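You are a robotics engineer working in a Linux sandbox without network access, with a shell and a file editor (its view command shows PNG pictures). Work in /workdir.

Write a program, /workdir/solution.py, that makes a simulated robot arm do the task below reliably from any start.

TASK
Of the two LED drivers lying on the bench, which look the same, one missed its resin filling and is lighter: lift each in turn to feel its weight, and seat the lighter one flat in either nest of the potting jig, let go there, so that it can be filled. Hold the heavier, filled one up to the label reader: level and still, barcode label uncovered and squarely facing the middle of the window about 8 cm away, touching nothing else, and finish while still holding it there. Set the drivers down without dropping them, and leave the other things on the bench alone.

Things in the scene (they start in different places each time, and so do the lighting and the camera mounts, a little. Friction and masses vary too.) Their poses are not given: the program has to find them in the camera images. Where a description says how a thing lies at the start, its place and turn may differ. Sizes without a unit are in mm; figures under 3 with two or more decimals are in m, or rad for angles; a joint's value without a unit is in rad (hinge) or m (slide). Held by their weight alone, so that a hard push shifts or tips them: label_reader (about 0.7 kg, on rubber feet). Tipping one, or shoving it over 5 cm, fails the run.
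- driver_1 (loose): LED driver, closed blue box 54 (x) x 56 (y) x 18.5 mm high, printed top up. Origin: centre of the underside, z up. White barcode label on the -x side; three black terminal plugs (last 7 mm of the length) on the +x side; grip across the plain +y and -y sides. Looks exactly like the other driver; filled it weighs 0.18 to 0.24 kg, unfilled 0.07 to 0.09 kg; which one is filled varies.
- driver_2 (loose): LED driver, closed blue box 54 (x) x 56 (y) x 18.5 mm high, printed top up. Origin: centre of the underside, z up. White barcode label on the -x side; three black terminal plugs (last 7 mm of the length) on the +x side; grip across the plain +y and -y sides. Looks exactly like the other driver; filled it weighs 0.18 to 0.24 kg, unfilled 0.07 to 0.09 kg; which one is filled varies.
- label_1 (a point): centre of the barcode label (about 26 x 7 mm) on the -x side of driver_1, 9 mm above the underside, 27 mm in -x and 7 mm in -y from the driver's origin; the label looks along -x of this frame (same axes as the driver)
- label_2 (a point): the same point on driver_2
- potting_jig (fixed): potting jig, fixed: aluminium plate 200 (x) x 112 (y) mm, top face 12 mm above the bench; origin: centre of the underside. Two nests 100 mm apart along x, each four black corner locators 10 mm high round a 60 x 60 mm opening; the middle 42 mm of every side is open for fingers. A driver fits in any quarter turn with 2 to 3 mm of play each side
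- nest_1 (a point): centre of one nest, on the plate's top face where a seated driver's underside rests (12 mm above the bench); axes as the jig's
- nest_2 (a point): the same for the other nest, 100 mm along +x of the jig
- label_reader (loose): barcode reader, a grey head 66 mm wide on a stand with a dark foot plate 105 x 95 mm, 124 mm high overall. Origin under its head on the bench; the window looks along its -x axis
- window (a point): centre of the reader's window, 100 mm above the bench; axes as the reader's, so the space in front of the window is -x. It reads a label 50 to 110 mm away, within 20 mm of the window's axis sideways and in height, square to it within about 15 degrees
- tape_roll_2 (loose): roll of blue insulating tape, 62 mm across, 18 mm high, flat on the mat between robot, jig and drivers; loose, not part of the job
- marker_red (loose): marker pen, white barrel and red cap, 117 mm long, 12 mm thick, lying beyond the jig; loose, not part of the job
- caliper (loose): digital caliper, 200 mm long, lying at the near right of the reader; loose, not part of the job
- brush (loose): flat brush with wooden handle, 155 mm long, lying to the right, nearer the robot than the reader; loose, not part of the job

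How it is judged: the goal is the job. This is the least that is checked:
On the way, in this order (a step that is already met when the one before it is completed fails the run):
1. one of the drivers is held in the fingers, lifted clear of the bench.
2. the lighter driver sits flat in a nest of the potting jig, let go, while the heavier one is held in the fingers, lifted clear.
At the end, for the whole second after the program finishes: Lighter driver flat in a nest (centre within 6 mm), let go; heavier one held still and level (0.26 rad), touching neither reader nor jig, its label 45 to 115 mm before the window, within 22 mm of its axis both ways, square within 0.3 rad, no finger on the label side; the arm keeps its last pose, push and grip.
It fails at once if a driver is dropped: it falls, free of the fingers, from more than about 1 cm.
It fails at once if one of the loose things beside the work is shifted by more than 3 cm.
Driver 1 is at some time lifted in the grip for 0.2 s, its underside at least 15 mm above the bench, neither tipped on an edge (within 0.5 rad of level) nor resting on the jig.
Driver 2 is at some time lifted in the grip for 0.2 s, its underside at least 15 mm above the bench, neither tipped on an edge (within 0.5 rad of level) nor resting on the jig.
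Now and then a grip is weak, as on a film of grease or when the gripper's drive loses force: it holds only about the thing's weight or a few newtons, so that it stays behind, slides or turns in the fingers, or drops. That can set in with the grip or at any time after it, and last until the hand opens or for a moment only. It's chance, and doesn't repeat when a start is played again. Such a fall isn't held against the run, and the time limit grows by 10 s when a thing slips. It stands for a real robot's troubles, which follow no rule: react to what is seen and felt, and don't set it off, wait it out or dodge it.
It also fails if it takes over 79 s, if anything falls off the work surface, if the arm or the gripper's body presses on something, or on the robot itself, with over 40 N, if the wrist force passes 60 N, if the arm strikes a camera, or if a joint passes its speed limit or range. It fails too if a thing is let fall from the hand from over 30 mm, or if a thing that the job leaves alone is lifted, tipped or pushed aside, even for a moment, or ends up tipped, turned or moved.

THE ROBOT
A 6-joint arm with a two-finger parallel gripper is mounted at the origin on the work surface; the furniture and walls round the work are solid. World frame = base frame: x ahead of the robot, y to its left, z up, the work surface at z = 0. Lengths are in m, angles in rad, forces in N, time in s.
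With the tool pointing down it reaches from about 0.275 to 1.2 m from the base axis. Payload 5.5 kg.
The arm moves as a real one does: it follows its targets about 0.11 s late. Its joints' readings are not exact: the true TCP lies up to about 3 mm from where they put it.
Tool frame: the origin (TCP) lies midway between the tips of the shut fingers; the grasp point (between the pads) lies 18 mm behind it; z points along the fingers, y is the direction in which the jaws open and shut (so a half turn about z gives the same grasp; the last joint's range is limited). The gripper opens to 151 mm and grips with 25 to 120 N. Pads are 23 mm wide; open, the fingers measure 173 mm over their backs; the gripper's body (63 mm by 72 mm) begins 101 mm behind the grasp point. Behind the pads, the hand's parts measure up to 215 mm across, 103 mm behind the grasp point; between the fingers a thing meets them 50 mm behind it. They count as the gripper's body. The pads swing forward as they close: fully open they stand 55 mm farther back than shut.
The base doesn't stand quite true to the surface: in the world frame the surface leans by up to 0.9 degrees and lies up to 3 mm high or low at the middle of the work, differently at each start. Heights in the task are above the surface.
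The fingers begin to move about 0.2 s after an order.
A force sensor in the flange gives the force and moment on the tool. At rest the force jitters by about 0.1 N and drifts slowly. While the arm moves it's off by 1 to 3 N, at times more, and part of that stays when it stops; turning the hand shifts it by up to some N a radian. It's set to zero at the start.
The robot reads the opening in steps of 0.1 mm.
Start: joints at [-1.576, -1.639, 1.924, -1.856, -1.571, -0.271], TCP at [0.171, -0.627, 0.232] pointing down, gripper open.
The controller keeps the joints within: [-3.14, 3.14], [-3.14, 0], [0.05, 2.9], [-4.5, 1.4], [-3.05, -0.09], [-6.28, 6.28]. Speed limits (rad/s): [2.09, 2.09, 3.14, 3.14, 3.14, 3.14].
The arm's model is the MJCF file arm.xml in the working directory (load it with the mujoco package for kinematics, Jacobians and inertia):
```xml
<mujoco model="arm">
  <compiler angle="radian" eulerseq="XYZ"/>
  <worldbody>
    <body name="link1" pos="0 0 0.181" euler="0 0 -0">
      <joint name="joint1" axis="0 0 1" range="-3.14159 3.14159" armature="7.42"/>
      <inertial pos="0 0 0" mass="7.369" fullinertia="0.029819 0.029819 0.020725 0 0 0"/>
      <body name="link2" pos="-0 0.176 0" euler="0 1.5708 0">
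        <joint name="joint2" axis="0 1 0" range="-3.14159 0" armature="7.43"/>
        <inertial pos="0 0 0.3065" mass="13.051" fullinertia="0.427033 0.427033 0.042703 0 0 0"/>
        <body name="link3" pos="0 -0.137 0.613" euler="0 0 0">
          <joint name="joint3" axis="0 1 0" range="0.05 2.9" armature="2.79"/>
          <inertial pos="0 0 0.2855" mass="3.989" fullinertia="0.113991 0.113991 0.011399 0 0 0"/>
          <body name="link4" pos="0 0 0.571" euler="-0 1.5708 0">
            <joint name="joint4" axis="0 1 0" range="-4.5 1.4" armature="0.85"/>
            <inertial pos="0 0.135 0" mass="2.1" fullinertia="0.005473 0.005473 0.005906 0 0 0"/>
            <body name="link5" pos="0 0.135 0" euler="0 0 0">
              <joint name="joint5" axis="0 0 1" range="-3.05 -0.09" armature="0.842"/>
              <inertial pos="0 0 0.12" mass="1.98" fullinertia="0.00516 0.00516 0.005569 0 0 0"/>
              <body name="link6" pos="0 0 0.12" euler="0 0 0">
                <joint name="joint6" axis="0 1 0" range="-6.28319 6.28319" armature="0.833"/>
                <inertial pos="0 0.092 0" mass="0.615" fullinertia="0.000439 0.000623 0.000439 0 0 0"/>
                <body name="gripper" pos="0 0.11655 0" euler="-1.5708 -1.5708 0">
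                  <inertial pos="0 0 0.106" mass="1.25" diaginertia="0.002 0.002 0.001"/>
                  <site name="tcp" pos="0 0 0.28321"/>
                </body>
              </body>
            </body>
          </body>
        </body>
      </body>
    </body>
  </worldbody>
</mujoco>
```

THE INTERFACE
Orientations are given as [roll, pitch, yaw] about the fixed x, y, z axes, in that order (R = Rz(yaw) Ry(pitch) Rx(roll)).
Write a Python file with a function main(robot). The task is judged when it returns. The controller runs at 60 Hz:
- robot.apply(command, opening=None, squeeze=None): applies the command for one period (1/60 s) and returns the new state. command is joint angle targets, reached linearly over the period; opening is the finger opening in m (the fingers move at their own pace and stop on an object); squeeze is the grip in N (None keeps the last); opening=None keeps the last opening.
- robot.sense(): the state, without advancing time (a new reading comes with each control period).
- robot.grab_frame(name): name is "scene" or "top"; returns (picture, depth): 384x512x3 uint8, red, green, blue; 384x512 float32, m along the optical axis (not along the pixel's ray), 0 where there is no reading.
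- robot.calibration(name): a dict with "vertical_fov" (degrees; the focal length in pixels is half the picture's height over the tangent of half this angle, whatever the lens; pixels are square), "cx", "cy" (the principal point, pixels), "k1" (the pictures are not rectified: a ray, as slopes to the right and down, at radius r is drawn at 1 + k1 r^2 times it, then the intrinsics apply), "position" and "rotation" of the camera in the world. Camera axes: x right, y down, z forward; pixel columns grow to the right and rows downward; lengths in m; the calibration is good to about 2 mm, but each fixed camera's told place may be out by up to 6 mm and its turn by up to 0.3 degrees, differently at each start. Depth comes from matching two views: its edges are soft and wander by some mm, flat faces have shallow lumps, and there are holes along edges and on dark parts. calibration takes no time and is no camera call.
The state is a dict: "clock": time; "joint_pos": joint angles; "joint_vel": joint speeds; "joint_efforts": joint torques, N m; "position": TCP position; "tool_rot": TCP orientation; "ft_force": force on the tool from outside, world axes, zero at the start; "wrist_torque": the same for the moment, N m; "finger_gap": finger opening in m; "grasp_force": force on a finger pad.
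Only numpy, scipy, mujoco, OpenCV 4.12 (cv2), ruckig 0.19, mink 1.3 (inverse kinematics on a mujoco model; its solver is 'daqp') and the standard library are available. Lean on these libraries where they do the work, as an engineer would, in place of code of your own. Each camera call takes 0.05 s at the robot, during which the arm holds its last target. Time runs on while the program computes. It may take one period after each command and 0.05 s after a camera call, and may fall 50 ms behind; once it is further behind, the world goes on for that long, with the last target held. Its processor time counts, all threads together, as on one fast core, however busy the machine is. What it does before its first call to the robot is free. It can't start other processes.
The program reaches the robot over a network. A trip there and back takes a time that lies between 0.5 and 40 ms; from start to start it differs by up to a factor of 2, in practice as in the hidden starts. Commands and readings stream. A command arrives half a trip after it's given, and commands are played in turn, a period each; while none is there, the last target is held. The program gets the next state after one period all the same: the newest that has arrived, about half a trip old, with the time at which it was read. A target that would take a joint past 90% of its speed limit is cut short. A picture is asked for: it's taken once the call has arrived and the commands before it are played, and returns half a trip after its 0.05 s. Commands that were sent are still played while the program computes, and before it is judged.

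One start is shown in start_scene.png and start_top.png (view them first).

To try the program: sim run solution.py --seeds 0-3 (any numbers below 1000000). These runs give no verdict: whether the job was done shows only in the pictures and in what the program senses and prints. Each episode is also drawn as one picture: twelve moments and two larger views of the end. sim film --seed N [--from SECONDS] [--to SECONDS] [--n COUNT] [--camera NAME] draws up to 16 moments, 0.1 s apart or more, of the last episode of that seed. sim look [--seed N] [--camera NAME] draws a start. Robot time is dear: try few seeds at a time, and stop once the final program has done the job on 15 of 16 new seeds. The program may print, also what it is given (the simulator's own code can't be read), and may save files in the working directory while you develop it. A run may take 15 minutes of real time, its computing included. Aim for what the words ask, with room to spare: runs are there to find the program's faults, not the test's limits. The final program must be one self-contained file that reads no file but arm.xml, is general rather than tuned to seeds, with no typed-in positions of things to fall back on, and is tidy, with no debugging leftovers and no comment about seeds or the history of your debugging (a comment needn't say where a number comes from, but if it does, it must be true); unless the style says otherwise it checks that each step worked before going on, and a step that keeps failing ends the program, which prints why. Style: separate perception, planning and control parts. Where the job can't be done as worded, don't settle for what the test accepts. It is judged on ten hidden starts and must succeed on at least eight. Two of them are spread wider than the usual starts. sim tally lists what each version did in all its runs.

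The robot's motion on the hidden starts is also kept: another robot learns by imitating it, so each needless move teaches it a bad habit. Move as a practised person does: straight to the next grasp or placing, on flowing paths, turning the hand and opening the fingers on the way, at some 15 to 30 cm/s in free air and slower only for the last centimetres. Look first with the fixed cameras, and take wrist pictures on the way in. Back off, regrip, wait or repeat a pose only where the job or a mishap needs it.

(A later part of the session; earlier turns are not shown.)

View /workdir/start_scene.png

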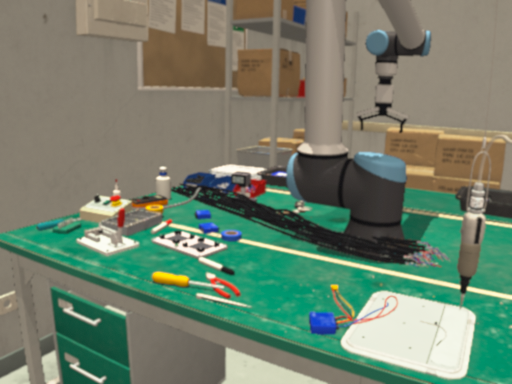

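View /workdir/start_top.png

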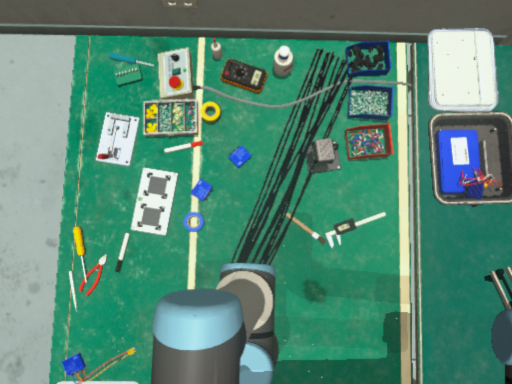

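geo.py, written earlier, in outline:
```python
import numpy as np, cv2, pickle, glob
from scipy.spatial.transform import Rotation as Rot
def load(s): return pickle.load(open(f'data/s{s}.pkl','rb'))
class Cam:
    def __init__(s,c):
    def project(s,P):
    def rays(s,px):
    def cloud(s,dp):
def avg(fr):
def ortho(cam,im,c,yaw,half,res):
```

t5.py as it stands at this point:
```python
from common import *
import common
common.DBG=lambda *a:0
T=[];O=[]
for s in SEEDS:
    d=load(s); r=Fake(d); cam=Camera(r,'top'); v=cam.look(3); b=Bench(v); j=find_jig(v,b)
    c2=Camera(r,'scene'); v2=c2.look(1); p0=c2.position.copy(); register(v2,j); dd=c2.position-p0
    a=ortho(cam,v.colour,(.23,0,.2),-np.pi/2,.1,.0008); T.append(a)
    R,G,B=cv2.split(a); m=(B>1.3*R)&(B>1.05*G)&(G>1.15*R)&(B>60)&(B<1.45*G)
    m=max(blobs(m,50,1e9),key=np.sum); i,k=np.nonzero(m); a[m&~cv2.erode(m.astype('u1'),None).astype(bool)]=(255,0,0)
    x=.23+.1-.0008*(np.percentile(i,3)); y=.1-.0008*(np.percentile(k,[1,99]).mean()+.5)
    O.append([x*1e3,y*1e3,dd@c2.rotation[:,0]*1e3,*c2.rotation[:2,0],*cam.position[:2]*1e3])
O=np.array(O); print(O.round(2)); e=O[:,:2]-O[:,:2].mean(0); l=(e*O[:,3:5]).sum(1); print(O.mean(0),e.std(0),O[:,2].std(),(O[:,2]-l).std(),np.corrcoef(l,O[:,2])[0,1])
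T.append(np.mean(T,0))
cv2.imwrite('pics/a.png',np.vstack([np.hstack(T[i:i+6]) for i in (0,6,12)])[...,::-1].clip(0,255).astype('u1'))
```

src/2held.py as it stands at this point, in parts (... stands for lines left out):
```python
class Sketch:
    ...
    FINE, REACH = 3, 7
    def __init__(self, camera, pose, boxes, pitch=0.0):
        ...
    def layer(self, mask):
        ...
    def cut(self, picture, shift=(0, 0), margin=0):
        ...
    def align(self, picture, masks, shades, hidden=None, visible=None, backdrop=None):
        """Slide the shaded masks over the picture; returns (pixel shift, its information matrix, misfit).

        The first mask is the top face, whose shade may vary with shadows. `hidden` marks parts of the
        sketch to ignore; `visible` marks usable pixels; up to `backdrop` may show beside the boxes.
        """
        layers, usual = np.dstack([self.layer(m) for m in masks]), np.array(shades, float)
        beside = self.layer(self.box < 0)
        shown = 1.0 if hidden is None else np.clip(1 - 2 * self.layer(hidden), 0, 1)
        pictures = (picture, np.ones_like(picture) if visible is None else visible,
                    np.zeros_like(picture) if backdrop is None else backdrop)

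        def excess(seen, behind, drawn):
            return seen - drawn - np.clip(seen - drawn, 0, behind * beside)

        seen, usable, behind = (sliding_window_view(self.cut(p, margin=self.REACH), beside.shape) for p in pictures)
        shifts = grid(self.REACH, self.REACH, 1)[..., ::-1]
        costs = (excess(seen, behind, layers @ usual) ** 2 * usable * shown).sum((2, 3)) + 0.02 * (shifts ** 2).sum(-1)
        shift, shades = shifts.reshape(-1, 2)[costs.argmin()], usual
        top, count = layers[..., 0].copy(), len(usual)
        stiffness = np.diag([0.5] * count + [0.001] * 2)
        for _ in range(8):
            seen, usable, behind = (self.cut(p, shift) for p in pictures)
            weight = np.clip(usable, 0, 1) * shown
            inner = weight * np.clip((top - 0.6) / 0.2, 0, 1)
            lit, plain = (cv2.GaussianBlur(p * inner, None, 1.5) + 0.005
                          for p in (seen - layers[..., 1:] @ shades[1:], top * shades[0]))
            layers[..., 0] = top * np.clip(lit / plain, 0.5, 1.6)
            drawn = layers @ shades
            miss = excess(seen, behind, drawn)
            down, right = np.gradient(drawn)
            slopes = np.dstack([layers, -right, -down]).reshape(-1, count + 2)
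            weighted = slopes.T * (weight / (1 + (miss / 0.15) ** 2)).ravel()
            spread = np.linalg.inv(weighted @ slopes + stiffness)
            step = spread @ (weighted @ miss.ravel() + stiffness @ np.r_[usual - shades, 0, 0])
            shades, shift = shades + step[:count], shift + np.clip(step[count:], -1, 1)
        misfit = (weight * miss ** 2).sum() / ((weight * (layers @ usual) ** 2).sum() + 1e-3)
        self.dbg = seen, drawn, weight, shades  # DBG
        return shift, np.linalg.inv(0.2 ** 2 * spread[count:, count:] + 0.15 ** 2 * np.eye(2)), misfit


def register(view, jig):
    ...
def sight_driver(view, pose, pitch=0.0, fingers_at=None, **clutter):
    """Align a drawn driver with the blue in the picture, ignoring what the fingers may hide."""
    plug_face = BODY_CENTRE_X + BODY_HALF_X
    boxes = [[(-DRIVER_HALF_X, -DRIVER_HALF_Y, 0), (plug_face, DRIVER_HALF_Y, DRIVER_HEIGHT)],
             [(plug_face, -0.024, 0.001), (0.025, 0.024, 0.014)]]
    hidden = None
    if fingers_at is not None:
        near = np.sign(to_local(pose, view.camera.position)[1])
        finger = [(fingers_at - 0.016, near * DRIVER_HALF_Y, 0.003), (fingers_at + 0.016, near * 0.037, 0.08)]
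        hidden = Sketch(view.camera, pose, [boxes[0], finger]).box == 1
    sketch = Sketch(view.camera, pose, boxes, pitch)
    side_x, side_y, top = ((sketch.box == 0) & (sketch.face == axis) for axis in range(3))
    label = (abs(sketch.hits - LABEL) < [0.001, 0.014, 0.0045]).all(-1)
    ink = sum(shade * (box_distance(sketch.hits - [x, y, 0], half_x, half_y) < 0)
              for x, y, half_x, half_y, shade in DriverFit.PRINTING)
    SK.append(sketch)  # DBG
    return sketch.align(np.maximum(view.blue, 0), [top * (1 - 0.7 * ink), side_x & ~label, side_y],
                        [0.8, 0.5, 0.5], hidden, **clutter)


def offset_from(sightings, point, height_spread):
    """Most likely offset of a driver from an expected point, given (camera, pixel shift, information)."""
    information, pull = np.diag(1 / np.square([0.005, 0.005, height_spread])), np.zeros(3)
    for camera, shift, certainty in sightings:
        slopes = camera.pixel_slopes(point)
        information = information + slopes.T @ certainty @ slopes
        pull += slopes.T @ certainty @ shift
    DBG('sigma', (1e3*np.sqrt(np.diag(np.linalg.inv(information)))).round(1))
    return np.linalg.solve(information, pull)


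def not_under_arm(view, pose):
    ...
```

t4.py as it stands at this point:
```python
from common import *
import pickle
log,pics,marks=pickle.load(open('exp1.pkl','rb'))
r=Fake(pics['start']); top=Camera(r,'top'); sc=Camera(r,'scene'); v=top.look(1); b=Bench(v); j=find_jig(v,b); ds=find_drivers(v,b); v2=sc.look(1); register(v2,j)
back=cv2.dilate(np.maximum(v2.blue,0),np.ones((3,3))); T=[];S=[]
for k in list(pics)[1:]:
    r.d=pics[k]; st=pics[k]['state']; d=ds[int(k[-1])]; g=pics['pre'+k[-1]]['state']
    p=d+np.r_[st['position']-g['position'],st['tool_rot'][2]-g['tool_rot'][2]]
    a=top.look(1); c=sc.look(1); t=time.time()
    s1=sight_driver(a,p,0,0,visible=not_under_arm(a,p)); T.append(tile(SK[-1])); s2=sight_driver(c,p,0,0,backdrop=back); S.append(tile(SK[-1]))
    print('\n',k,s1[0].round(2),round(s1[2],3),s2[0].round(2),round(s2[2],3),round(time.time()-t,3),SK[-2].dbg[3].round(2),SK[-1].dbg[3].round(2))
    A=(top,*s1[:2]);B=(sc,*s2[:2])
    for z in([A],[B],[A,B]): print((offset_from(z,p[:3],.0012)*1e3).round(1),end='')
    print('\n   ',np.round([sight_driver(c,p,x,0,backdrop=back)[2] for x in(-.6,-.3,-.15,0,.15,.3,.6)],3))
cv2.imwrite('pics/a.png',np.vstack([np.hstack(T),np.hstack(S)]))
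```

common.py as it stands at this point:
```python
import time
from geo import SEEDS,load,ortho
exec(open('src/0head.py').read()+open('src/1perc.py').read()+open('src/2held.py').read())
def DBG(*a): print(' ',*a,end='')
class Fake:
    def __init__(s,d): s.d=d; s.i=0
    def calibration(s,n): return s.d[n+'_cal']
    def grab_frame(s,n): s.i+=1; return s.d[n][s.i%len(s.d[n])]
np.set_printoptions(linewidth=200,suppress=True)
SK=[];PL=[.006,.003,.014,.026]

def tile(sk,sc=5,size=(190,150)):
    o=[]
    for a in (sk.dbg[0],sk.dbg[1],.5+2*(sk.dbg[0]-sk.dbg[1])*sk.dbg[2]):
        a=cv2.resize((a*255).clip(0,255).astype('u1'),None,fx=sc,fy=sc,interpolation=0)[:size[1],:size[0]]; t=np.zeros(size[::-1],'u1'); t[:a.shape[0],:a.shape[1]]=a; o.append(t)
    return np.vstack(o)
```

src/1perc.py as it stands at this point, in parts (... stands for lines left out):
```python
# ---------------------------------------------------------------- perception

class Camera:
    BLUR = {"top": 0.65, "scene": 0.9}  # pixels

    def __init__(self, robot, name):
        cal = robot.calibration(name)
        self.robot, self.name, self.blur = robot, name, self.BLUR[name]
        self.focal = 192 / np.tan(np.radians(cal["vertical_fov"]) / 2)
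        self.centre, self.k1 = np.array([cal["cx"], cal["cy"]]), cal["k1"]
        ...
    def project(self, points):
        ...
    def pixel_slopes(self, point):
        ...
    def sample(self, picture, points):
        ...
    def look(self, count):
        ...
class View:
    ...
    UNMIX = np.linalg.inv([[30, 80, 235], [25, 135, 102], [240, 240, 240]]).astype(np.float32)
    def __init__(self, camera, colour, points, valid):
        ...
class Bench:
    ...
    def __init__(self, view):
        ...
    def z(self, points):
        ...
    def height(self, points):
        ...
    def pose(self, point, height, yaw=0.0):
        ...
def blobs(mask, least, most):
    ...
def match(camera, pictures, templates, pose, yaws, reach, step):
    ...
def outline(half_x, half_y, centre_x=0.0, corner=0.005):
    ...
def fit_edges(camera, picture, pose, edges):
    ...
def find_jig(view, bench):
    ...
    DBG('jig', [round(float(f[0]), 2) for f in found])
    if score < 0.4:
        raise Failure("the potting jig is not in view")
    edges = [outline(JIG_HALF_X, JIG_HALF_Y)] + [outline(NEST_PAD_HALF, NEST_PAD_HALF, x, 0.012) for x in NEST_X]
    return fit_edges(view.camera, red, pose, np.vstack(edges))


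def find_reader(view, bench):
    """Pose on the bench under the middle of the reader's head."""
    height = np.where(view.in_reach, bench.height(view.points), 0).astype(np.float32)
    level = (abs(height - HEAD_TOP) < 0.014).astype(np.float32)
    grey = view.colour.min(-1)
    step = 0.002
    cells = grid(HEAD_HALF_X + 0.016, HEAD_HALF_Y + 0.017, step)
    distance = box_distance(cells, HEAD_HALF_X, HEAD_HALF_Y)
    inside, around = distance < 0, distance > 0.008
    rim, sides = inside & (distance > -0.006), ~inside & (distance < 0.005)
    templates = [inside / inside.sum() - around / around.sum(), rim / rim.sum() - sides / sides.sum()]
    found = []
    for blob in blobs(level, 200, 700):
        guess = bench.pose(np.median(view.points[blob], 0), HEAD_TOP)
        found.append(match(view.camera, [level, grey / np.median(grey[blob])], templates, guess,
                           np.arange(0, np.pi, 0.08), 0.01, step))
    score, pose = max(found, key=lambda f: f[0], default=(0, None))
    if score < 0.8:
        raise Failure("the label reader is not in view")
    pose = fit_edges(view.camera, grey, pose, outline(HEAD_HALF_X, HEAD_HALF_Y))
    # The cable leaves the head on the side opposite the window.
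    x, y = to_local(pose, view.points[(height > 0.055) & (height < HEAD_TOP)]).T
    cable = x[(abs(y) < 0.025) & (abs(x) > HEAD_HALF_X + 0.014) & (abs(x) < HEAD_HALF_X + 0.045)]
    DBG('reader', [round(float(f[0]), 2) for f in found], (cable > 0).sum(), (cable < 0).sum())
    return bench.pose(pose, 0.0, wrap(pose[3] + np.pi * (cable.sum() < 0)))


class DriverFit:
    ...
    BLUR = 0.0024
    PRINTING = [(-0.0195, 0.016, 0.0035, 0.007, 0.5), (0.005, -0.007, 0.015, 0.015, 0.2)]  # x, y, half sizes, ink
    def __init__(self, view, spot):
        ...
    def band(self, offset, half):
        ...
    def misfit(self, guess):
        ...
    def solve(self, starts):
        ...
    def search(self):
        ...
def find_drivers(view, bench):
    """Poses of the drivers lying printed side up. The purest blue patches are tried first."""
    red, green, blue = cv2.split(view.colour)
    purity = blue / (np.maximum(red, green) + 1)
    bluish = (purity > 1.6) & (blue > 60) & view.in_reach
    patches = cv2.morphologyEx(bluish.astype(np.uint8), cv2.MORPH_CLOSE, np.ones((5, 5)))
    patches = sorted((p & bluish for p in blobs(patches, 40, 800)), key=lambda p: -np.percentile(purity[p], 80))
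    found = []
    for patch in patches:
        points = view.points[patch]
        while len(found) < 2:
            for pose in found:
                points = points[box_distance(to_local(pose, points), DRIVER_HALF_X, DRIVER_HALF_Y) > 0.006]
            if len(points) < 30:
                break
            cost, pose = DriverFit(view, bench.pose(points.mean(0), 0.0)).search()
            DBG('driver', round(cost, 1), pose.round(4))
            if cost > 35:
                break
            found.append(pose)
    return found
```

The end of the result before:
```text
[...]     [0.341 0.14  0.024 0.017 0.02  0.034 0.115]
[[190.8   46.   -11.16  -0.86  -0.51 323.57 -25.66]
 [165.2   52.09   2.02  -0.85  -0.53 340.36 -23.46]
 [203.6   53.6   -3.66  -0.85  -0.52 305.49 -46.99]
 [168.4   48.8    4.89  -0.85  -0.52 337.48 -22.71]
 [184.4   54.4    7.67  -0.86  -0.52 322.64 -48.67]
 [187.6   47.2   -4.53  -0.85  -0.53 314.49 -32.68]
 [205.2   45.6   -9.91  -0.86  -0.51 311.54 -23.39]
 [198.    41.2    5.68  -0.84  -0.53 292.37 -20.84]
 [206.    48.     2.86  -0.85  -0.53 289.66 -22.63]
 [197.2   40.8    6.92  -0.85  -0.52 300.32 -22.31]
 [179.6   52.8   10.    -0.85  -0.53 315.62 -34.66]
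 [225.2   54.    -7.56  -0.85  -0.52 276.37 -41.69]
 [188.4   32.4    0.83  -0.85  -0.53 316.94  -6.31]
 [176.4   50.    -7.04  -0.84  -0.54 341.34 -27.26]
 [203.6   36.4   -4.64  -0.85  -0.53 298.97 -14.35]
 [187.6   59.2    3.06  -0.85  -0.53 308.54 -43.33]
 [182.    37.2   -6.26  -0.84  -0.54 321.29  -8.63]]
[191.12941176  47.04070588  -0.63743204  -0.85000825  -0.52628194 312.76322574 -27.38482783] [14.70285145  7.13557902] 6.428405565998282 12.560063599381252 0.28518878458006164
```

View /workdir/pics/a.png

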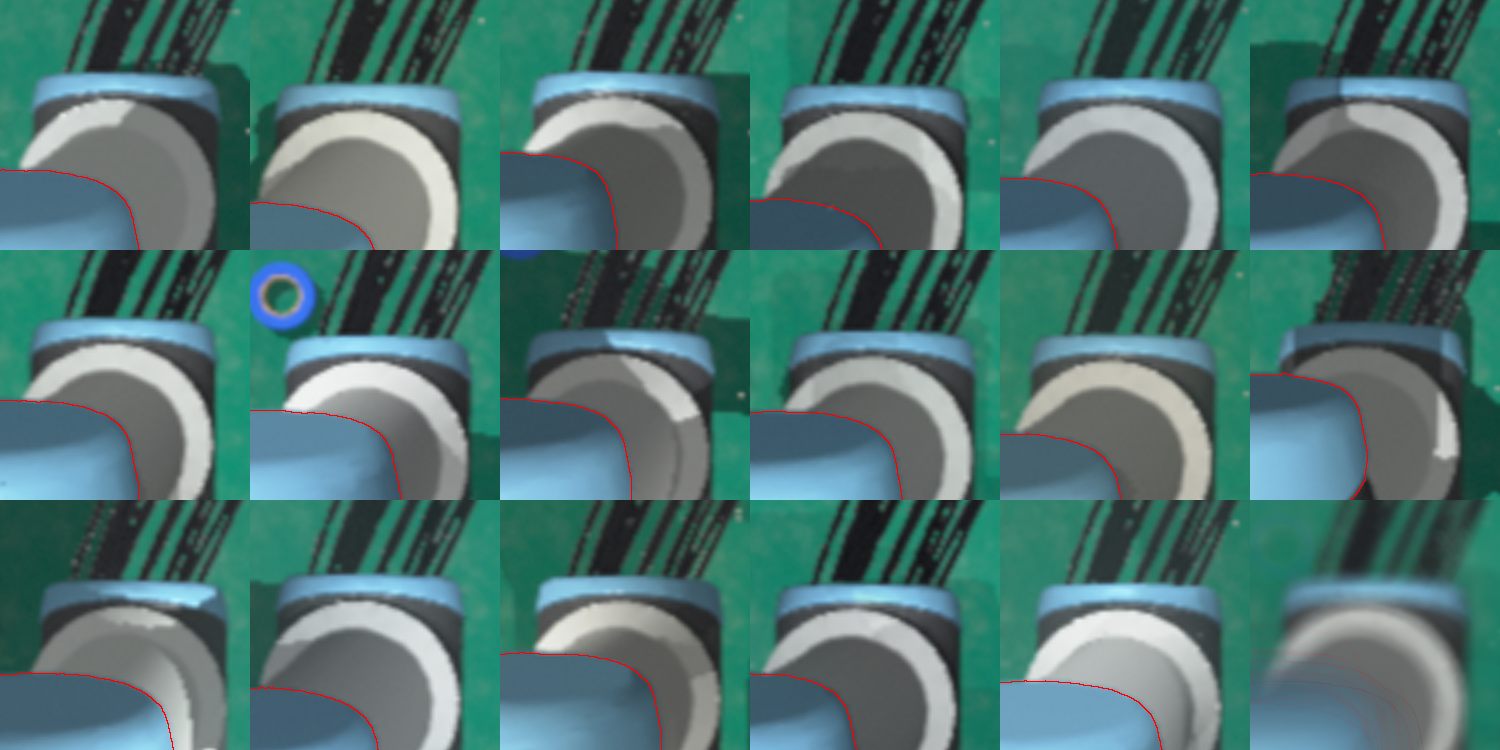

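```bash
cd /workdir; sed -i 's/m=max(blobs(m,50,1e9),key=np.sum)/m=min(blobs(m,1000,1e9),key=lambda b:np.nonzero(b)[0].mean())/' t5.py; python t5.py | tail -19
sed -i 's|np.clip((top - 0.6) / 0.2, 0, 1)|np.clip((face - 0.85) / 0.1, 0, 1)|; s|        top, count = layers\[..., 0\].copy(), len(usual)|        top, face, count = layers[..., 0].copy(), self.layer(masks[0] > 0), len(usual)|' src/2held.py
sed -i 's/for k in list(pics)\[1:\]:/for k in [k for k in pics if "nest" in k]:/; s/tile(SK\[-1\])/tile(SK[-1],9,(380,250))/g; s/np.vstack(\[np.hstack(T),np.hstack(S)\])/np.hstack(S)/' t4.py; python t4.py
```

View /workdir/pics/a.png

```text
[[271.6   -1.18 -11.16  -0.86  -0.51 323.57 -25.66]
 [262.     5.2    2.02  -0.85  -0.53 340.36 -23.46]
 [272.4   -0.8   -3.66  -0.85  -0.52 305.49 -46.99]
 [262.     0.4    4.89  -0.85  -0.52 337.48 -22.71]
 [266.8   -4.4    7.67  -0.86  -0.52 322.64 -48.67]
 [268.4   -2.4   -4.53  -0.85  -0.53 314.49 -32.68]
 [274.8    1.2   -9.91  -0.86  -0.51 311.54 -23.39]
 [261.2   -2.4    5.68  -0.84  -0.53 292.37 -20.84]
 [266.8    3.54   2.86  -0.85  -0.53 289.66 -22.63]
 [265.2   -6.     6.92  -0.85  -0.52 300.32 -22.31]
 [260.4    1.6   10.    -0.85  -0.53 315.62 -34.66]
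 [271.6    2.    -7.56  -0.85  -0.52 276.37 -41.69]
 [265.2   -6.8    0.83  -0.85  -0.53 316.94  -6.31]
 [270.8    4.    -7.04  -0.84  -0.54 341.34 -27.26]
 [269.2   -3.2   -4.64  -0.85  -0.53 298.97 -14.35]
 [262.8    5.6    3.06  -0.85  -0.53 308.54 -43.33]
 [263.6   -3.2   -6.26  -0.84  -0.54 321.29  -8.63]]
[266.75294118  -0.40235294  -0.63743204  -0.85000825  -0.52628194 312.76322574 -27.38482783] [4.30787482 3.66228551] 6.428405565998282 4.369867824465593 0.7396971774261958
  jig [0.18, 0.7]  driver 1.3 [ 0.558  -0.0051  0.0066 -0.6139]  driver 4.4 [ 0.5435  0.1873  0.0082 -0.4216]  register [4.06 2.51] 0.3305 [1.19 0.58 0.69 0.44 0.28 0.22]
 nest0 [-0.13 -0.45] 0.01 [-0.47  0.48] 0.029 0.011 [0.8  0.49 0.48] [0.9  0.54 0.67]
  sigma [0.9 2.1 1.2][1.3 0.3 0. ]  sigma [2.  2.5 1. ][-0.4  2.7 -0.4]  sigma [0.6 1.  0.6][ 1.3  0.8 -1.1]
    [0.091 0.043 0.038 0.029 0.057 0.155 0.263]

 nestq0 [ 0.61 -0.78] 0.008 [-1.14  0.22] 0.017 0.01 [0.78 0.33 0.5 ] [0.81 0.31 0.48]
  sigma [0.8 1.2 1.2][ 2.4 -1.7 -0. ]  sigma [2.  2.6 1. ][ 2.   2.4 -0.1]  sigma [0.7 1.  0.6][ 3.  -0.5 -0.8]
    [0.12  0.068 0.014 0.017 0.016 0.035 0.121]

 nest1 [-1.43 -0.63] 0.486 [-0.19  0.48] 0.023 0.011 [0.74 0.5  0.51] [0.89 0.55 0.68]
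  sigma [1.2 2.9 1.2][1.7 2.9 0. ]  sigma [1.8 2.5 1. ][-0.9  2.3 -0.4]  sigma [0.9 1.4 0.7][ 0.4  1.  -0.9]
    [0.076 0.033 0.026 0.023 0.042 0.121 0.39 ]

 nestq1 [ 0.94 -1.03] 0.01 [-1.26  0.15] 0.018 0.01 [0.74 0.32 0.44] [0.86 0.13 0.57]
  sigma [0.8 1.1 1.2][ 3.1 -2.7 -0. ]  sigma [1.8 2.5 1. ][ 2.4  2.2 -0.1]  sigma [0.6 0.8 0.5][ 3.7 -1.3 -1.1]
    [0.529 0.13  0.027 0.018 0.02  0.035 0.104]
```

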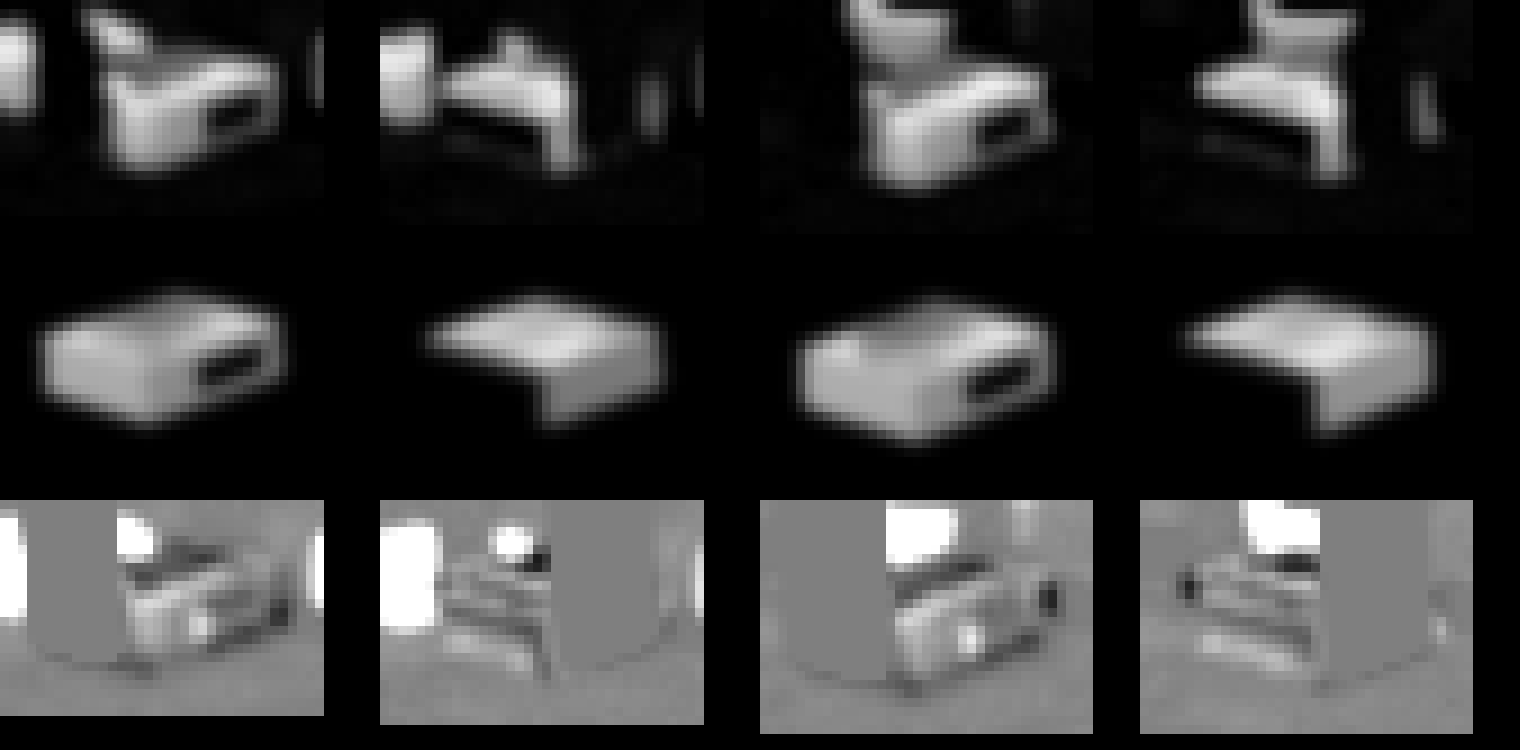

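```bash
cd /workdir; python - <<'E'
s=open('src/2held.py').read()
s=s.replace("(fingers_at - 0.016, near * DRIVER_HALF_Y, 0.003), (fingers_at + 0.016, near * 0.037, 0.08)","(fingers_at - 0.012, near * DRIVER_HALF_Y, 0.005), (fingers_at + 0.012, near * 0.035, 0.08)").replace("(plug_face, -0.024, 0.001)","(plug_face, -0.024, 0.003)")
s=s.replace("[0.005, 0.005, height_spread]","[0.003, 0.003, height_spread]")
s+='''def shoulder_error(view, base_angle):
    """How far from its true place the top view shows the light blue cap of the arm's shoulder."""
    cap = shifted(np.array([0, 0, SHOULDER_CAP_HEIGHT, base_angle + np.pi / 2]), SHOULDER_CAP_REACH)
    cells = grid(0.04, 0.1, 0.0008)
    red, green, blue = cv2.split(view.camera.sample(view.colour, to_world(cap, cells)))
    light_blue = (blue > 1.3 * red) & (green > 1.15 * red) & (blue > 1.05 * green) & (blue < 1.45 * green) & (blue > 60)
    for blob in blobs(light_blue, 1500, 8000):
        front, (right, left) = np.percentile(cells[blob, 0], 97), np.percentile(cells[blob, 1], [1, 99])
        error = turn(cap[3]) @ [front, (left + right) / 2]
        DBG('shoulder', error.round(4), round(left - right, 4))
        if abs(left - right - SHOULDER_CAP_WIDTH) < 0.008 and np.linalg.norm(error) < 0.016:
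            return error
    return np.zeros(2)


@dataclass
class Sighting:
    """A driver as seen, against where it was expected."""
    found: bool
    offset: np.ndarray
    rise: float
    pitch: float


class Perception:
    """What the two fixed cameras know of the bench."""

    def __init__(self, robot):
        self.top, self.scene = Camera(robot, "top"), Camera(robot, "scene")
        view, side_view = self.top.look(3), self.scene.look(1)
        self.anchor(view, robot.sense()["joint_pos"][0])
        self.bench = Bench(view)
        self.jig, self.reader = find_jig(view, self.bench), find_reader(view, self.bench)
        register(side_view, self.jig)
        self.take_stock(view, side_view)

    def anchor(self, view, base_angle):
        """Tie the top camera to the arm: sideways by the shoulder, in height by the bench, which is near z = 0."""
        axis = self.top.rotation[:, 2]
        middle = self.top.position - axis * self.top.position[2] / axis[2]
        error = np.r_[shoulder_error(view, base_angle), 0.85 * Bench(view).z(middle)]
        self.top.position -= error
        view.points -= error

    def take_stock(self, view, side_view):
        self.drivers = find_drivers(view, self.bench)
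        if len(self.drivers) < 2:
            raise Failure(f"only {len(self.drivers)} of the two drivers can be seen lying flat")
        raised = view.in_reach & (cv2.blur(self.bench.height(view.points), (3, 3)) > 0.005)
        self.obstacles = view.points[raised & (view.green < 0.35) & (view.colour.max(-1) > 80)]
        self.backdrop = cv2.dilate(np.maximum(side_view.blue, 0), np.ones((3, 3)))

    def look_again(self):
        self.take_stock(self.top.look(3), self.scene.look(1))

    def sight(self, pose, fingers_at=None):
        """Look with both cameras at a driver that should be at the pose."""
        view, side_view = self.top.look(1), self.scene.look(1)
        above = sight_driver(view, pose, 0.0, fingers_at, visible=not_under_arm(view, pose))
        aside = {pitch: sight_driver(side_view, pose, pitch, fingers_at, backdrop=self.backdrop)
                 for pitch in (0.0, -0.25, 0.25, -0.6, 0.6)}
        pitch = min(aside, key=lambda p: aside[p][2] * (1.7 if p else 1.0) + (0.005 if p else 0.0))
        sightings = [(self.scene, *aside[0.0][:2])] + [(self.top, *above[:2])] * bool(above[2] < 0.06)
        DBG('sight top', above[0].round(2), round(above[2], 3), 'scene', aside[0.0][0].round(2), [round(float(a[2]), 3) for a in aside.values()])
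        return Sighting(found=aside[0.0][2] < 0.2, offset=offset_from(sightings, pose[:3], 0.0012)[:2],
                        rise=offset_from(sightings, pose[:3], 0.02)[2], pitch=pitch)


'''
open('src/2held.py','w').write(s)
s=open('src/1perc.py').read().replace('"scene": 0.9','"scene": 0.85')
s=s.replace("""            cost, pose = DriverFit(view, bench.pose(points.mean(0), 0.0)).search()
""","""            raised = np.percentile(bench.height(points), 40) - DRIVER_HEIGHT + 0.003
            cost, pose = DriverFit(view, bench.pose(points.mean(0), raised * (raised > 0.007))).search()
""").replace("DBG('driver', round(cost, 1), pose.round(4))","DBG('driver', round(cost, 1), pose.round(4), round(raised, 4))")
s=s.replace("def find_reader(view, bench):","def find_reader(view, bench):")
s=s.replace("""    cable = x[(abs(y) < 0.025) & (abs(x) > HEAD_HALF_X + 0.014) & (abs(x) < HEAD_HALF_X + 0.045)]
""","""    cable = x[(abs(y) < 0.025) & (abs(x) > HEAD_HALF_X + 0.012) & (abs(x) < HEAD_HALF_X + 0.045)]
    behind = np.sign(cable).sum() - 2.5 * np.sign(to_local(pose, jig)[0])
""").replace("(cable.sum() < 0)","(behind < 0)").replace("def find_reader(view, bench)","def find_reader(view, bench, jig)").replace("opposite the window.","opposite the window; in doubt, the window faces the work.")
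open('src/1perc.py','w').write(s)
s=open('src/2held.py').read().replace("        self.jig, self.reader = find_jig(view, self.bench), find_reader(view, self.bench)\n","        self.jig = find_jig(view, self.bench)\n        self.reader = find_reader(view, self.bench, self.jig)\n")
open('src/2held.py','w').write(s)
s=open('src/0head.py').read().replace("0.100])\n","""0.100])
# Front edge of the cap on the arm's shoulder, as measured in the top camera's pictures.
SHOULDER_CAP_REACH, SHOULDER_CAP_HEIGHT, SHOULDER_CAP_WIDTH = 0.2664, 0.2, 0.141
PERIOD = 1 / 60
""").replace('''def wrap(''','''class Mishap(Exception):
    """A step went wrong and can be tried again."""


class Lost(Mishap):
    """The driver is not where it should be, so it has to be looked for."""


def wrap(''')
open('src/0head.py','w').write(s)
E
cat > src/3rest.py <<'E'
# ---------------------------------------------------------------- planning

TRAVEL_SPEED, VERTICAL_SPEED, CREEP_SPEED, TURN_SPEED = 0.27, 0.16, 0.011, 1.7
CRUISE_HEIGHT, CLEAR_HEIGHT, WEIGH_LIFT, NEST_HOVER = 0.065, 0.042, 0.03, 0.017
GRIP_HEIGHT = 0.002  # of the TCP above the underside; at this opening the fingertips stand 5 mm higher
PAD_HALF_WIDTH, FINGER_THICKNESS = 0.0115, 0.010
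READING_DISTANCE = 0.08


@dataclass
class Grip:
    """The hand's place on a driver, and the finger opening to come and go with."""
    x: float
    z: float
    yaw: float
    opening: float

    def hand(self, driver, near_yaw):
        pose = shifted(driver, self.x, 0, self.z, self.yaw)
        pose[3] = near_yaw + wrap(pose[3] - near_yaw)
        if abs(pose[3]) > 5.4:  # the last joint's range
            pose[3] = wrap(pose[3])
        return pose

    def driver(self, hand):
        return shifted(shifted(hand, yaw=-self.yaw), -self.x, 0, -self.z)


def raised(pose, height):
    return shifted(pose, z=height)


def plan_grip(driver, obstacles, hand_yaw):
    """A grip across the plain sides, as central and wide as the things beside the driver allow."""
    near = to_local(driver, obstacles[obstacles[:, 2] > driver[2] + 0.003])
    gap = box_distance(near, DRIVER_HALF_X, DRIVER_HALF_Y)
    near = near[(gap > 0.005) & (gap < 0.05)]

    def clearance(x, opening):
        return box_distance(near, PAD_HALF_WIDTH, opening / 2 + FINGER_THICKNESS, x).min(initial=0.007)

    x, opening = max(product(-0.002 + np.linspace(-0.004, 0.006, 6), (0.080, 0.075, 0.070)),
                     key=lambda c: clearance(*c) - 0.3 * abs(c[0] + 0.002) + 0.2 * c[1])
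    DBG('grip', x, opening, round(clearance(x, opening), 4))
    height = GRIP_HEIGHT
    if clearance(x, opening) < 0:  # no room beside it: wide fingers stand higher and pass over low things
        opening, height = 0.088, GRIP_HEIGHT + 0.004
    yaw = hand_yaw + wrap(driver[3] - hand_yaw, np.pi)
    if abs(yaw) > np.pi:
        yaw -= np.pi * np.sign(yaw)
    return Grip(x, height, yaw - driver[3], opening)


def plan_seat(jig, driver, obstacles, camera_position):
    """A free nest, and a turn in it, at which the top camera sees past the wrist and between the fingers."""
    things = obstacles[obstacles[:, 2] > jig[2] + LOCATOR_HEIGHT - 0.002]
    things = things[box_distance(to_local(driver, things), DRIVER_HALF_X, DRIVER_HALF_Y) > 0.005]

    def drawback(nest):
        taken = (box_distance(to_local(nest, things), 0.045, 0.016) < 0).sum() > 10
        return taken, np.hypot(*nest[:2])

    seat = min((shifted(jig, x) for x in NEST_X), key=drawback)
    along, across = abs(to_local(seat, camera_position))
    seat[3] = driver[3] + wrap(seat[3] + np.pi / 2 * (across > along) - driver[3], np.pi)
    return seat


def plan_reading(reader, bench):
    """The driver's pose with its label squarely before the middle of the window."""
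    label = shifted(reader, WINDOW[0] - READING_DISTANCE, WINDOW[1], yaw=np.pi)
    return shifted(bench.pose(label, WINDOW[2], label[3]), *-LABEL)


def leg(move, speed, acceleration=0.7):
    """A jerk-limited straight move from rest to rest, as one offset per period."""
    length = max(np.linalg.norm(move[:3]), abs(move[3]) * speed / TURN_SPEED, 1e-9)
    request, profile = InputParameter(1), Trajectory(1)
    request.current_position, request.target_position = [0.0], [length]
    request.max_velocity, request.max_acceleration, request.max_jerk = [speed], [acceleration], [8 * acceleration]
    Ruckig(1).calculate(request, profile)
    times = np.minimum(np.arange(1, profile.duration / PERIOD + 1) * PERIOD, profile.duration)
    return np.outer([profile.at_time(t)[0][0] / length for t in times], move)


def vertical(height, speed=VERTICAL_SPEED):
    return leg(np.array([0, 0, height, 0]), speed)


def blend(start, *timed_legs):
    """The path made by overlapping legs, each given as (first period, offsets)."""
    path = np.tile(start, (max(first + len(offsets) for first, offsets in timed_legs), 1))
    for first, offsets in timed_legs:
        path[first:first + len(offsets)] += offsets
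        path[first + len(offsets):] += offsets[-1]
    return path


def plan_route(start, goal, bench, reader):
    """One arch up, across and down, rounded as far as the things on the bench and the reader allow."""
    head = to_world(reader, grid(HEAD_HALF_X + 0.01, HEAD_HALF_Y, 0.033).reshape(-1, 2))

    def off_reader(path):
        dx, dy = (head[:, axis] - path[:, axis, None] for axis in (0, 1))
        cos, sin = np.cos(path[:, 3:]), np.sin(path[:, 3:])
        beside = box_distance(np.dstack([cos * dx + sin * dy, cos * dy - sin * dx]), 0.035, 0.075).min(1)
        return np.maximum(beside, bench.height(path) - HEAD_TOP - 0.01)

    def apart(path, pose):
        return np.linalg.norm((path - pose) * [1, 1, 0, 0.05], axis=1) > 0.002

    def safe(path):
        low = bench.height(path) < clear
        return not (low & apart(path, start) & apart(path, goal)).any() and off_reader(path).min() >= margin

    margin = min(0.025, *off_reader(np.array([start, goal]))) - 0.003
    ends = bench.height(np.array([start, goal]))
    clear = CLEAR_HEIGHT
    across = leg((goal - start) * [1, 1, 0, 1], TRAVEL_SPEED)
    lowest = CRUISE_HEIGHT if apart(start[None], goal) else 0.0
    for height in (lowest, HEAD_TOP + 0.045):
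        cruise = max(start[2], goal[2], bench.z(goal) + height)
        up, down = vertical(cruise - start[2]), vertical(goal[2] - cruise)
        leave = next((t for t in range(0, len(up), 2) if safe(blend(start, (0, up), (t, across)))), len(up))
        for sink in range(max(len(up) - 8, 0), max(leave + len(across), len(up)) + 3, 2):
            path = blend(start, (0, up), (leave, across), (sink, down))
            if safe(path):
                return path
    raise Failure("there is no way past the reader")


def plan_landing(start, goal, creep):
    """Line up over the goal while sinking, then creep through its last `creep` metres and a little beyond."""
    approach = goal - start
    approach[2] = min(approach[2] + creep, 0)
    depth = start[2] + approach[2] - goal[2] + 0.004
    return blend(start, (0, leg(approach, VERTICAL_SPEED)), (0, vertical(-depth, CREEP_SPEED)))


# ---------------------------------------------------------------- control

SQUEEZE, CLOSED, HELD_GAP = 40.0, 0.035, 0.0544  # the pads give a little on the 56 mm driver
SETTLE_TIME = 0.25
SENSOR_TO_TCP = 0.285


class Arm:
    """Follows hand paths, works the fingers, and feels weight and contact."""

    def __init__(self, robot, model):
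        self.robot, self.model, self.data = robot, model, mujoco.MjData(model)
        self.state = robot.sense()
        self.joints = np.array(self.state["joint_pos"])
        self.pose = np.r_[self.state["position"], self.state["tool_rot"][2]]
        self.opening, self.holding = None, False
        self.recent = deque([self.state], maxlen=30)

    def jacobian(self, joints):
        """The TCP's Jacobian; leaves the model evaluated at these joint angles."""
        self.data.qpos[:] = joints
        mujoco.mj_forward(self.model, self.data)
        jacobian = np.zeros((6, 6))
        mujoco.mj_jacSite(self.model, self.data, jacobian[:3], jacobian[3:], self.model.site("tcp").id)
        return jacobian

    def step(self, pose):
        wanted, tcp = Rotation.from_euler("xyz", [np.pi, 0, pose[3]]).as_matrix(), self.data.site("tcp")
        for _ in range(2):
            jacobian = self.jacobian(self.joints)
            twist = Rotation.from_matrix(wanted @ tcp.xmat.reshape(3, 3).T).as_rotvec()
            self.joints = self.joints + np.linalg.solve(jacobian, np.r_[pose[:3] - tcp.xpos, twist])
        self.pose, self.state = pose, self.robot.apply(self.joints, self.opening, SQUEEZE)
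        self.recent.append(self.state)

    def wait(self, seconds, until=lambda: False):
        for _ in range(round(seconds / PERIOD)):
            self.step(self.pose)
            if until():
                return True
        return False

    def average(self, key, count=8):
        return np.mean([state[key] for state in list(self.recent)[-count:]], 0)

    def load(self, count=8):
        """Downward force on the resting hand, up to an offset, from the joint torques beyond the arm's own weight.

        The flange sensor shifts with every move by about as much as the drivers differ; the joint torques do not.
        """
        lever = self.jacobian(self.average("joint_pos", count))[2]
        return lever @ (self.average("joint_efforts", count) - self.data.qfrc_bias) / (lever @ lever)

    def grip_is_firm(self):
        return self.average("grasp_force", 3) > 0.7 * SQUEEZE

    def check_held(self):
        if self.holding and self.state["finger_gap"] < HELD_GAP - 0.01:
            self.holding = False
            raise Lost("the driver slipped out of the fingers")

    def follow(self, path):
        for pose in path:
            stride = pose - self.pose
            self.step(pose)
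            try:
                self.check_held()
            except Lost:
                for share in np.linspace(1, 0, 10):
                    self.step(self.pose + share * stride * [1, 1, stride[2] > 0, 1])
                raise

    def grasp(self):
        """Close the fingers; returns the load felt just before they touch."""
        self.wait(SETTLE_TIME - 0.1)
        self.opening = CLOSED
        self.wait(0.22)
        empty = self.load()
        self.wait(0.6, self.grip_is_firm)
        self.wait(0.05)
        self.holding = True
        self.check_held()
        return empty

    def release(self, opening):
        self.opening, self.holding = opening, False
        if not self.wait(1.5, lambda: self.state["finger_gap"] > opening - 0.005):
            raise Failure("the fingers do not open")

    def land(self, path):
        """Follow the path until the held driver rests on something; returns where it touched, from the TCP."""
        hanging, force, torque = self.load(), self.average("ft_force"), self.average("wrist_torque")
        for index, pose in enumerate(path):
            self.follow([pose])
            touched = self.state["ft_force"][2] - force[2] > 4.0
            if not touched and index < len(path) - 1:
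                continue
            if touched:
                self.step(raised(pose, np.clip(self.state["position"][2] - 0.0002 - pose[2], 0, 0.002)))
            self.wait(SETTLE_TIME)
            self.check_held()
            DBG('land', touched, round(self.load(3) - hanging, 2), round(self.pose[2] - path[-1][2] - .004, 4))
            if self.load(3) < hanging - 0.5:
                peak = max(self.recent, key=lambda state: state["ft_force"][2])
                push = peak["ft_force"] - force
                moment = peak["wrist_torque"] - torque + np.cross([0, 0, SENSOR_TO_TCP], push)
                return np.array([-moment[1], moment[0]]) / max(push[2], 4.0)
        raise Failure("nothing is felt under the driver where it should come to rest")


# ---------------------------------------------------------------- the job

UNFILLED_WEIGHT, FILLED_WEIGHT = (0.4, 1.2), (1.45, 2.9)  # N, with room for the measurement's error
NEST_OPENING = 0.070
MAX_MISHAPS = 4


@dataclass(eq=False)
class Driver:
    pose: np.ndarray  # where it last lay
    home: np.ndarray  # its place on the bench
    filled: bool | None = None
    seated: bool = False


class Job:
    def __init__(self, robot, model):
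        self.arm, self.eyes = Arm(robot, model), Perception(robot)
        self.lookout = self.arm.pose + 0.4 * (self.eyes.reader - self.arm.pose) * [1, 1, 0, 0]
        poses = sorted(self.eyes.drivers, key=lambda pose: np.linalg.norm(pose[:2] - self.arm.pose[:2]))
        self.drivers = [Driver(pose, pose) for pose in poses]
        self.driver = self.grip = None  # the driver being dealt with, and the hand's grip on it

    def run(self):
        for mishaps in range(MAX_MISHAPS + 1):
            try:
                while not self.handle_next():
                    pass
                return
            except Mishap as mishap:
                print(f"Mishap: {mishap}.")
                self.recover(mishap)
                if mishaps == MAX_MISHAPS:
                    raise Failure(f"it keeps going wrong: {mishap}") from mishap

    def handle_next(self):
        """Take up the driver whose turn it is and bring it where it belongs; True once the job is done."""
        self.driver = driver = min((d for d in self.drivers if not d.seated), key=lambda d: d.filled is True)
        self.pick_up()
        if not driver.filled:
            self.seat()
        elif not self.other().seated:
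            self.put_back(creep=0.016)
        else:
            self.show()
            return True
        return False

    def other(self):
        return next(d for d in self.drivers if d is not self.driver)

    def move_to(self, goal):
        self.arm.follow(plan_route(self.arm.pose, goal, self.eyes.bench, self.eyes.reader))

    def hand_at(self, driver_pose):
        return self.grip.hand(driver_pose, self.arm.pose[3])

    def pick_up(self):
        arm = self.arm
        self.grip = plan_grip(self.driver.pose, self.eyes.obstacles, arm.pose[3])
        arm.opening = self.grip.opening
        self.move_to(self.hand_at(self.driver.pose))
        empty = arm.grasp()
        DBG('grasped', arm.state['clock'], arm.state['finger_gap'], arm.state['grasp_force'], arm.state['ft_force'].round(1))
        if not arm.grip_is_firm():
            arm.release(self.grip.opening)
            raise Mishap("the grip is weak")
        if abs(arm.state["finger_gap"] - HELD_GAP) > 0.0015:
            arm.release(self.grip.opening)
            raise Lost("the fingers did not close on the driver's plain sides")
        if self.driver.filled is None:
            self.weigh(empty)

    def weigh(self, empty):
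        arm = self.arm
        arm.follow(blend(arm.pose, (0, vertical(WEIGH_LIFT))))
        arm.wait(SETTLE_TIME + 0.17)
        arm.check_held()
        weight = arm.load(10) - empty
        print(f"Weighed a driver: {weight / 9.81:.3f} kg.")
        unfilled, filled = (bool(low < weight < high) for low, high in (UNFILLED_WEIGHT, FILLED_WEIGHT))
        if not (unfilled or filled) or filled is self.other().filled:
            raise Mishap("the weight fits neither driver that is left")
        self.driver.filled = filled
        if not arm.grip_is_firm():
            raise Mishap("the grip has weakened")

    def put_back(self, creep):
        arm, goal = self.arm, self.hand_at(self.driver.home)
        if np.linalg.norm(goal[:2] - arm.pose[:2]) > 0.002:
            self.move_to(raised(goal, WEIGH_LIFT))
            arm.wait(SETTLE_TIME + 0.15)
        arm.land(plan_landing(arm.pose, goal, creep))
        arm.release(self.grip.opening)
        self.driver.pose = self.driver.home

    def carry_to(self, pose, slide_limit):
        """Bring the driver to the pose and see that it still sits true in the fingers; returns its offset."""
        self.move_to(self.hand_at(pose))
        self.arm.wait(SETTLE_TIME - 0.1)
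        seen = self.eyes.sight(pose, self.grip.x)
        DBG('carried', self.arm.state['clock'], seen)
        self.arm.wait(0.13)
        self.arm.check_held()
        if not seen.found or seen.pitch or abs(seen.rise) > slide_limit:
            raise Lost("the driver has slid or turned in the fingers")
        return seen.offset

    def seat(self):
        arm = self.arm
        seat = plan_seat(self.eyes.jig, self.driver.pose, self.eyes.obstacles, self.eyes.top.position)
        offset = self.carry_to(raised(seat, NEST_HOVER), slide_limit=0.004)
        goal = self.hand_at(seat) - np.r_[offset, 0, 0]
        for nudge in (0.002, 0.002, 0.0015, 0.0015, 0.001):
            contact = arm.land(plan_landing(arm.pose, goal, NEST_HOVER))
            if arm.pose[2] - goal[2] < LOCATOR_HEIGHT / 2:
                arm.release(NEST_OPENING)
                self.driver.pose, self.driver.seated = seat, True
                return
            # It stands on a locator: ease off and move away from the side that touched.
            side = contact @ turn(seat[3])
            DBG('blocked', side.round(4))
            goal[:2] -= turn(seat[3]) @ (nudge * side / abs(side).max())
            arm.follow(blend(arm.pose, (0, vertical(goal[2] + NEST_HOVER - 0.002 - arm.pose[2]))))
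            arm.wait(SETTLE_TIME + 0.1)
        raise Lost("the driver does not go into the nest")

    def show(self):
        self.carry_to(plan_reading(self.eyes.reader, self.eyes.bench), slide_limit=0.008)
        if not self.arm.grip_is_firm():
            raise Mishap("the grip has weakened")

    def lies_at(self, pose):
        seen = self.eyes.sight(pose)
        DBG('lies', seen)
        return seen.found and np.linalg.norm(seen.offset) < 0.005 and abs(seen.rise) < 0.004

    def recover(self, mishap):
        """Empty the hand safely and, if the driver's place is in doubt, find it again."""
        lost = isinstance(mishap, Lost)
        if self.arm.holding:
            try:
                self.put_back(creep=WEIGH_LIFT)
            except Lost:
                lost = True
        self.arm.release(self.grip.opening)
        if not lost:
            return
        self.move_to(np.r_[self.lookout[:3], self.arm.pose[3]])
        self.arm.wait(SETTLE_TIME)
        self.eyes.look_again()
        other = self.other()
        other.pose, self.driver.pose = sorted(self.eyes.drivers, key=lambda p: np.linalg.norm(p[:2] - other.pose[:2]))


def main(robot):
    model = mujoco.MjModel.from_xml_path("arm.xml")
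    try:
        Job(robot, model).run()
    except Failure as failure:
        print(f"Stopped: {failure}.")
    else:
        print("Done: the lighter driver is in the jig and the heavier one is before the reader.")
E
python - <<'E'
s=open('/workdir/src/3rest.py').read()
s=s.replace("    ends = bench.height(np.array([start, goal]))\n    clear = CLEAR_HEIGHT\n","").replace("< clear\n","< CLEAR_HEIGHT\n")
s=s.replace("""                self.driver.pose, self.driver.seated = seat, True
                return
""","""                self.driver.pose = seat
                if not self.lies_at(seat, self.grip.x):
                    raise Lost("the driver does not lie flat in the nest")
                self.driver.seated = True
                return
""").replace("def lies_at(self, pose):\n        seen = self.eyes.sight(pose)","def lies_at(self, pose, fingers_at=None):\n        seen = self.eyes.sight(pose, fingers_at)")
open('/workdir/src/3rest.py','w').write(s)
s=open('/workdir/src/1perc.py').read().replace("raised = np.percentile","propped = np.percentile").replace("raised * (raised > 0.007)","propped * (propped > 0.007)").replace("round(raised, 4)","round(propped, 4)")
open('/workdir/src/1perc.py','w').write(s)
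E
cat > devtail.py <<'E'

import pickle, os
np.set_printoptions(suppress=True, precision=4, linewidth=200)
SK=[]
def DBG(*a):
    if a[0] not in ('sigma','jig'): print(*a)
class Rec:
    def __init__(s,r): s.r=r; s.log=[]; s.pics=[]; s.sense=r.sense; s.calibration=r.calibration
    def apply(s,*a): st=s.r.apply(*a); s.log.append(st); return st
    def grab_frame(s,n): f=s.r.grab_frame(n); s.pics.append((n,f)); return f
_main=main; CALLS=[]
_sight=Perception.sight
def sight(self,pose,*a,**k):
    CALLS.append((len(self.top.robot.pics),pose.copy(),a,k)); return _sight(self,pose,*a,**k)
Perception.sight=sight
def main(robot):
    r=Rec(robot)
    try: _main(r)
    finally:
        n='runs/r%03d.pkl'%(int(robot.calibration('top')['position'][0]*1e7)%100000); print(n,robot.sense()['clock'])
        pickle.dump(dict(log=r.log,pics=r.pics,calls=CALLS,cal={k:robot.calibration(k) for k in('top','scene')}),open(n,'wb'))
E
cat > build.sh <<'E'
cat src/0head.py src/1perc.py src/2held.py src/3rest.py > all.tmp
cat all.tmp devtail.py > dev.py
grep -v DBG all.tmp > solution.py
E
mkdir -p runs; sh build.sh; cat > t6.py <<'E'
from dev import *
import dev,time
from geo import SEEDS,load
from common import Fake
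dev.DBG=lambda *a: print(*a,end=' | ') if a[0] in('shoulder','reader','grip') else 0
for s in SEEDS:
    d=load(s); r=Fake(d); r.sense=lambda:d['state']; t=time.time(); p=Perception(r); t1=time.time()
    st=np.r_[d['state']['position'],-1.305]
    for x in p.drivers:
        g=plan_grip(x,p.obstacles,st[3]); t2=time.time(); pa=plan_route(st,g.hand(x,st[3]),p.bench,p.reader); t3=time.time()
        pb=plan_route(pa[-1],g.hand(plan_reading(p.reader,p.bench),pa[-1,3]),p.bench,p.reader); print(len(pa),len(pb),pb[:,2].max().round(2),end=' | ')
    print(s,round(t1-t,2),round(t3-t2,3))
E
python t6.py
```

```text
shoulder [0.0048 0.0004] 0.1448 | reader [1.23] 0 6 | grip -0.002 0.08 0.007 | 212 128 0.09 | grip -0.002 0.08 0.007 | 249 132 0.09 | 0 0.36 0.004
shoulder [-0.0048  0.0064] 0.1424 | reader [1.39] 0 14 | grip -0.002 0.08 0.007 | 251 152 0.17 | grip -0.002 0.08 0.007 | 237 122 0.09 | 1 0.31 0.003
shoulder [0.0056 0.0008] 0.144 | reader [1.41] 0 4 | grip -0.002 0.08 0.007 | 243 108 0.09 | grip -0.002 0.08 0.007 | 239 123 0.09 | 2 0.31 0.004
shoulder [-0.0048  0.0016] 0.1424 | reader [1.39] 0 21 | grip -0.002 0.08 0.007 | 230 84 0.09 | grip -0.002 0.08 0.007 | 262 151 0.17 | 4 0.3 0.005
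shoulder [-0.     -0.0032] 0.1424 | reader [1.4] 0 9 | grip -0.002 0.08 0.007 | 250 147 0.09 | grip -0.002 0.08 0.007 | 240 114 0.09 | 6 0.33 0.004
shoulder [ 0.0016 -0.0012] 0.1432 | reader [1.32] 0 13 | grip -0.002 0.08 0.007 | 246 95 0.09 | grip -0.002 0.08 0.007 | 239 104 0.09 | 7 0.29 0.003
shoulder [0.008  0.0024] 0.1424 | reader [1.38] 0 4 | grip -0.002 0.08 0.007 | 223 109 0.09 | grip -0.006 0.08 -0.0046 | 237 126 0.17 | 9 0.29 0.004
shoulder [-0.0056 -0.0008] 0.1424 | reader [1.34] 0 9 | grip -0.002 0.08 0.007 | 234 92 0.09 | grip -0.002 0.08 0.007 | 224 59 0.09 | 11 0.3 0.003
shoulder [0.     0.0048] 0.1456 | reader [1.36] 0 11 | grip -0.002 0.08 0.007 | 234 92 0.09 | grip 0.004 0.08 -0.0044 | 218 56 0.1 | 14 0.29 0.003
shoulder [-0.0016 -0.0048] 0.1424 | reader [1.36] 0 9 | grip -0.002 0.08 0.007 | 238 93 0.09 | grip -0.002 0.08 0.0064 | 244 105 0.09 | 16 0.28 0.003
shoulder [-0.0064  0.0028] 0.14 | reader [1.25] 0 10 | grip -0.002 0.08 0.007 | 221 89 0.09 | grip -0.002 0.08 0.007 | 241 108 0.09 | 17 0.27 0.003
shoulder [0.0048 0.0032] 0.144 | reader [1.31] 0 9 | grip -0.006 0.08 0.0026 | 229 140 0.17 | grip -0.002 0.08 -0.0012 | 231 111 0.1 | 18 0.29 0.004
shoulder [-0.0016 -0.0056] 0.144 | reader [1.2] 0 9 | grip -0.002 0.08 0.007 | 248 154 0.09 | grip -0.002 0.08 0.007 | 224 145 0.09 | 20 0.27 0.003
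shoulder [0.004  0.0052] 0.1448 | reader [1.3] 0 6 | grip -0.002 0.08 0.007 | 226 136 0.09 | grip -0.002 0.07 -0.0052 | 218 131 0.1 | 21 0.3 0.003
shoulder [ 0.0024 -0.002 ] 0.1432 | reader [1.4] 0 6 | grip -0.002 0.08 0.007 | 238 92 0.09 | grip -0.002 0.08 0.007 | 240 81 0.09 | 23 0.29 0.003
shoulder [-0.004   0.0068] 0.1432 | reader [1.39] 0 8 | grip -0.002 0.08 0.007 | 213 103 0.09 | grip 0.004 0.08 -0.0025 | 219 117 0.1 | 24 0.29 0.003
shoulder [-0.0032 -0.002 ] 0.1416 | reader [1.33] 0 13 | grip -0.002 0.07 0.0005 | 243 151 0.17 | grip -0.002 0.08 0.007 | 241 134 0.09 | 25 0.28 0.003
```

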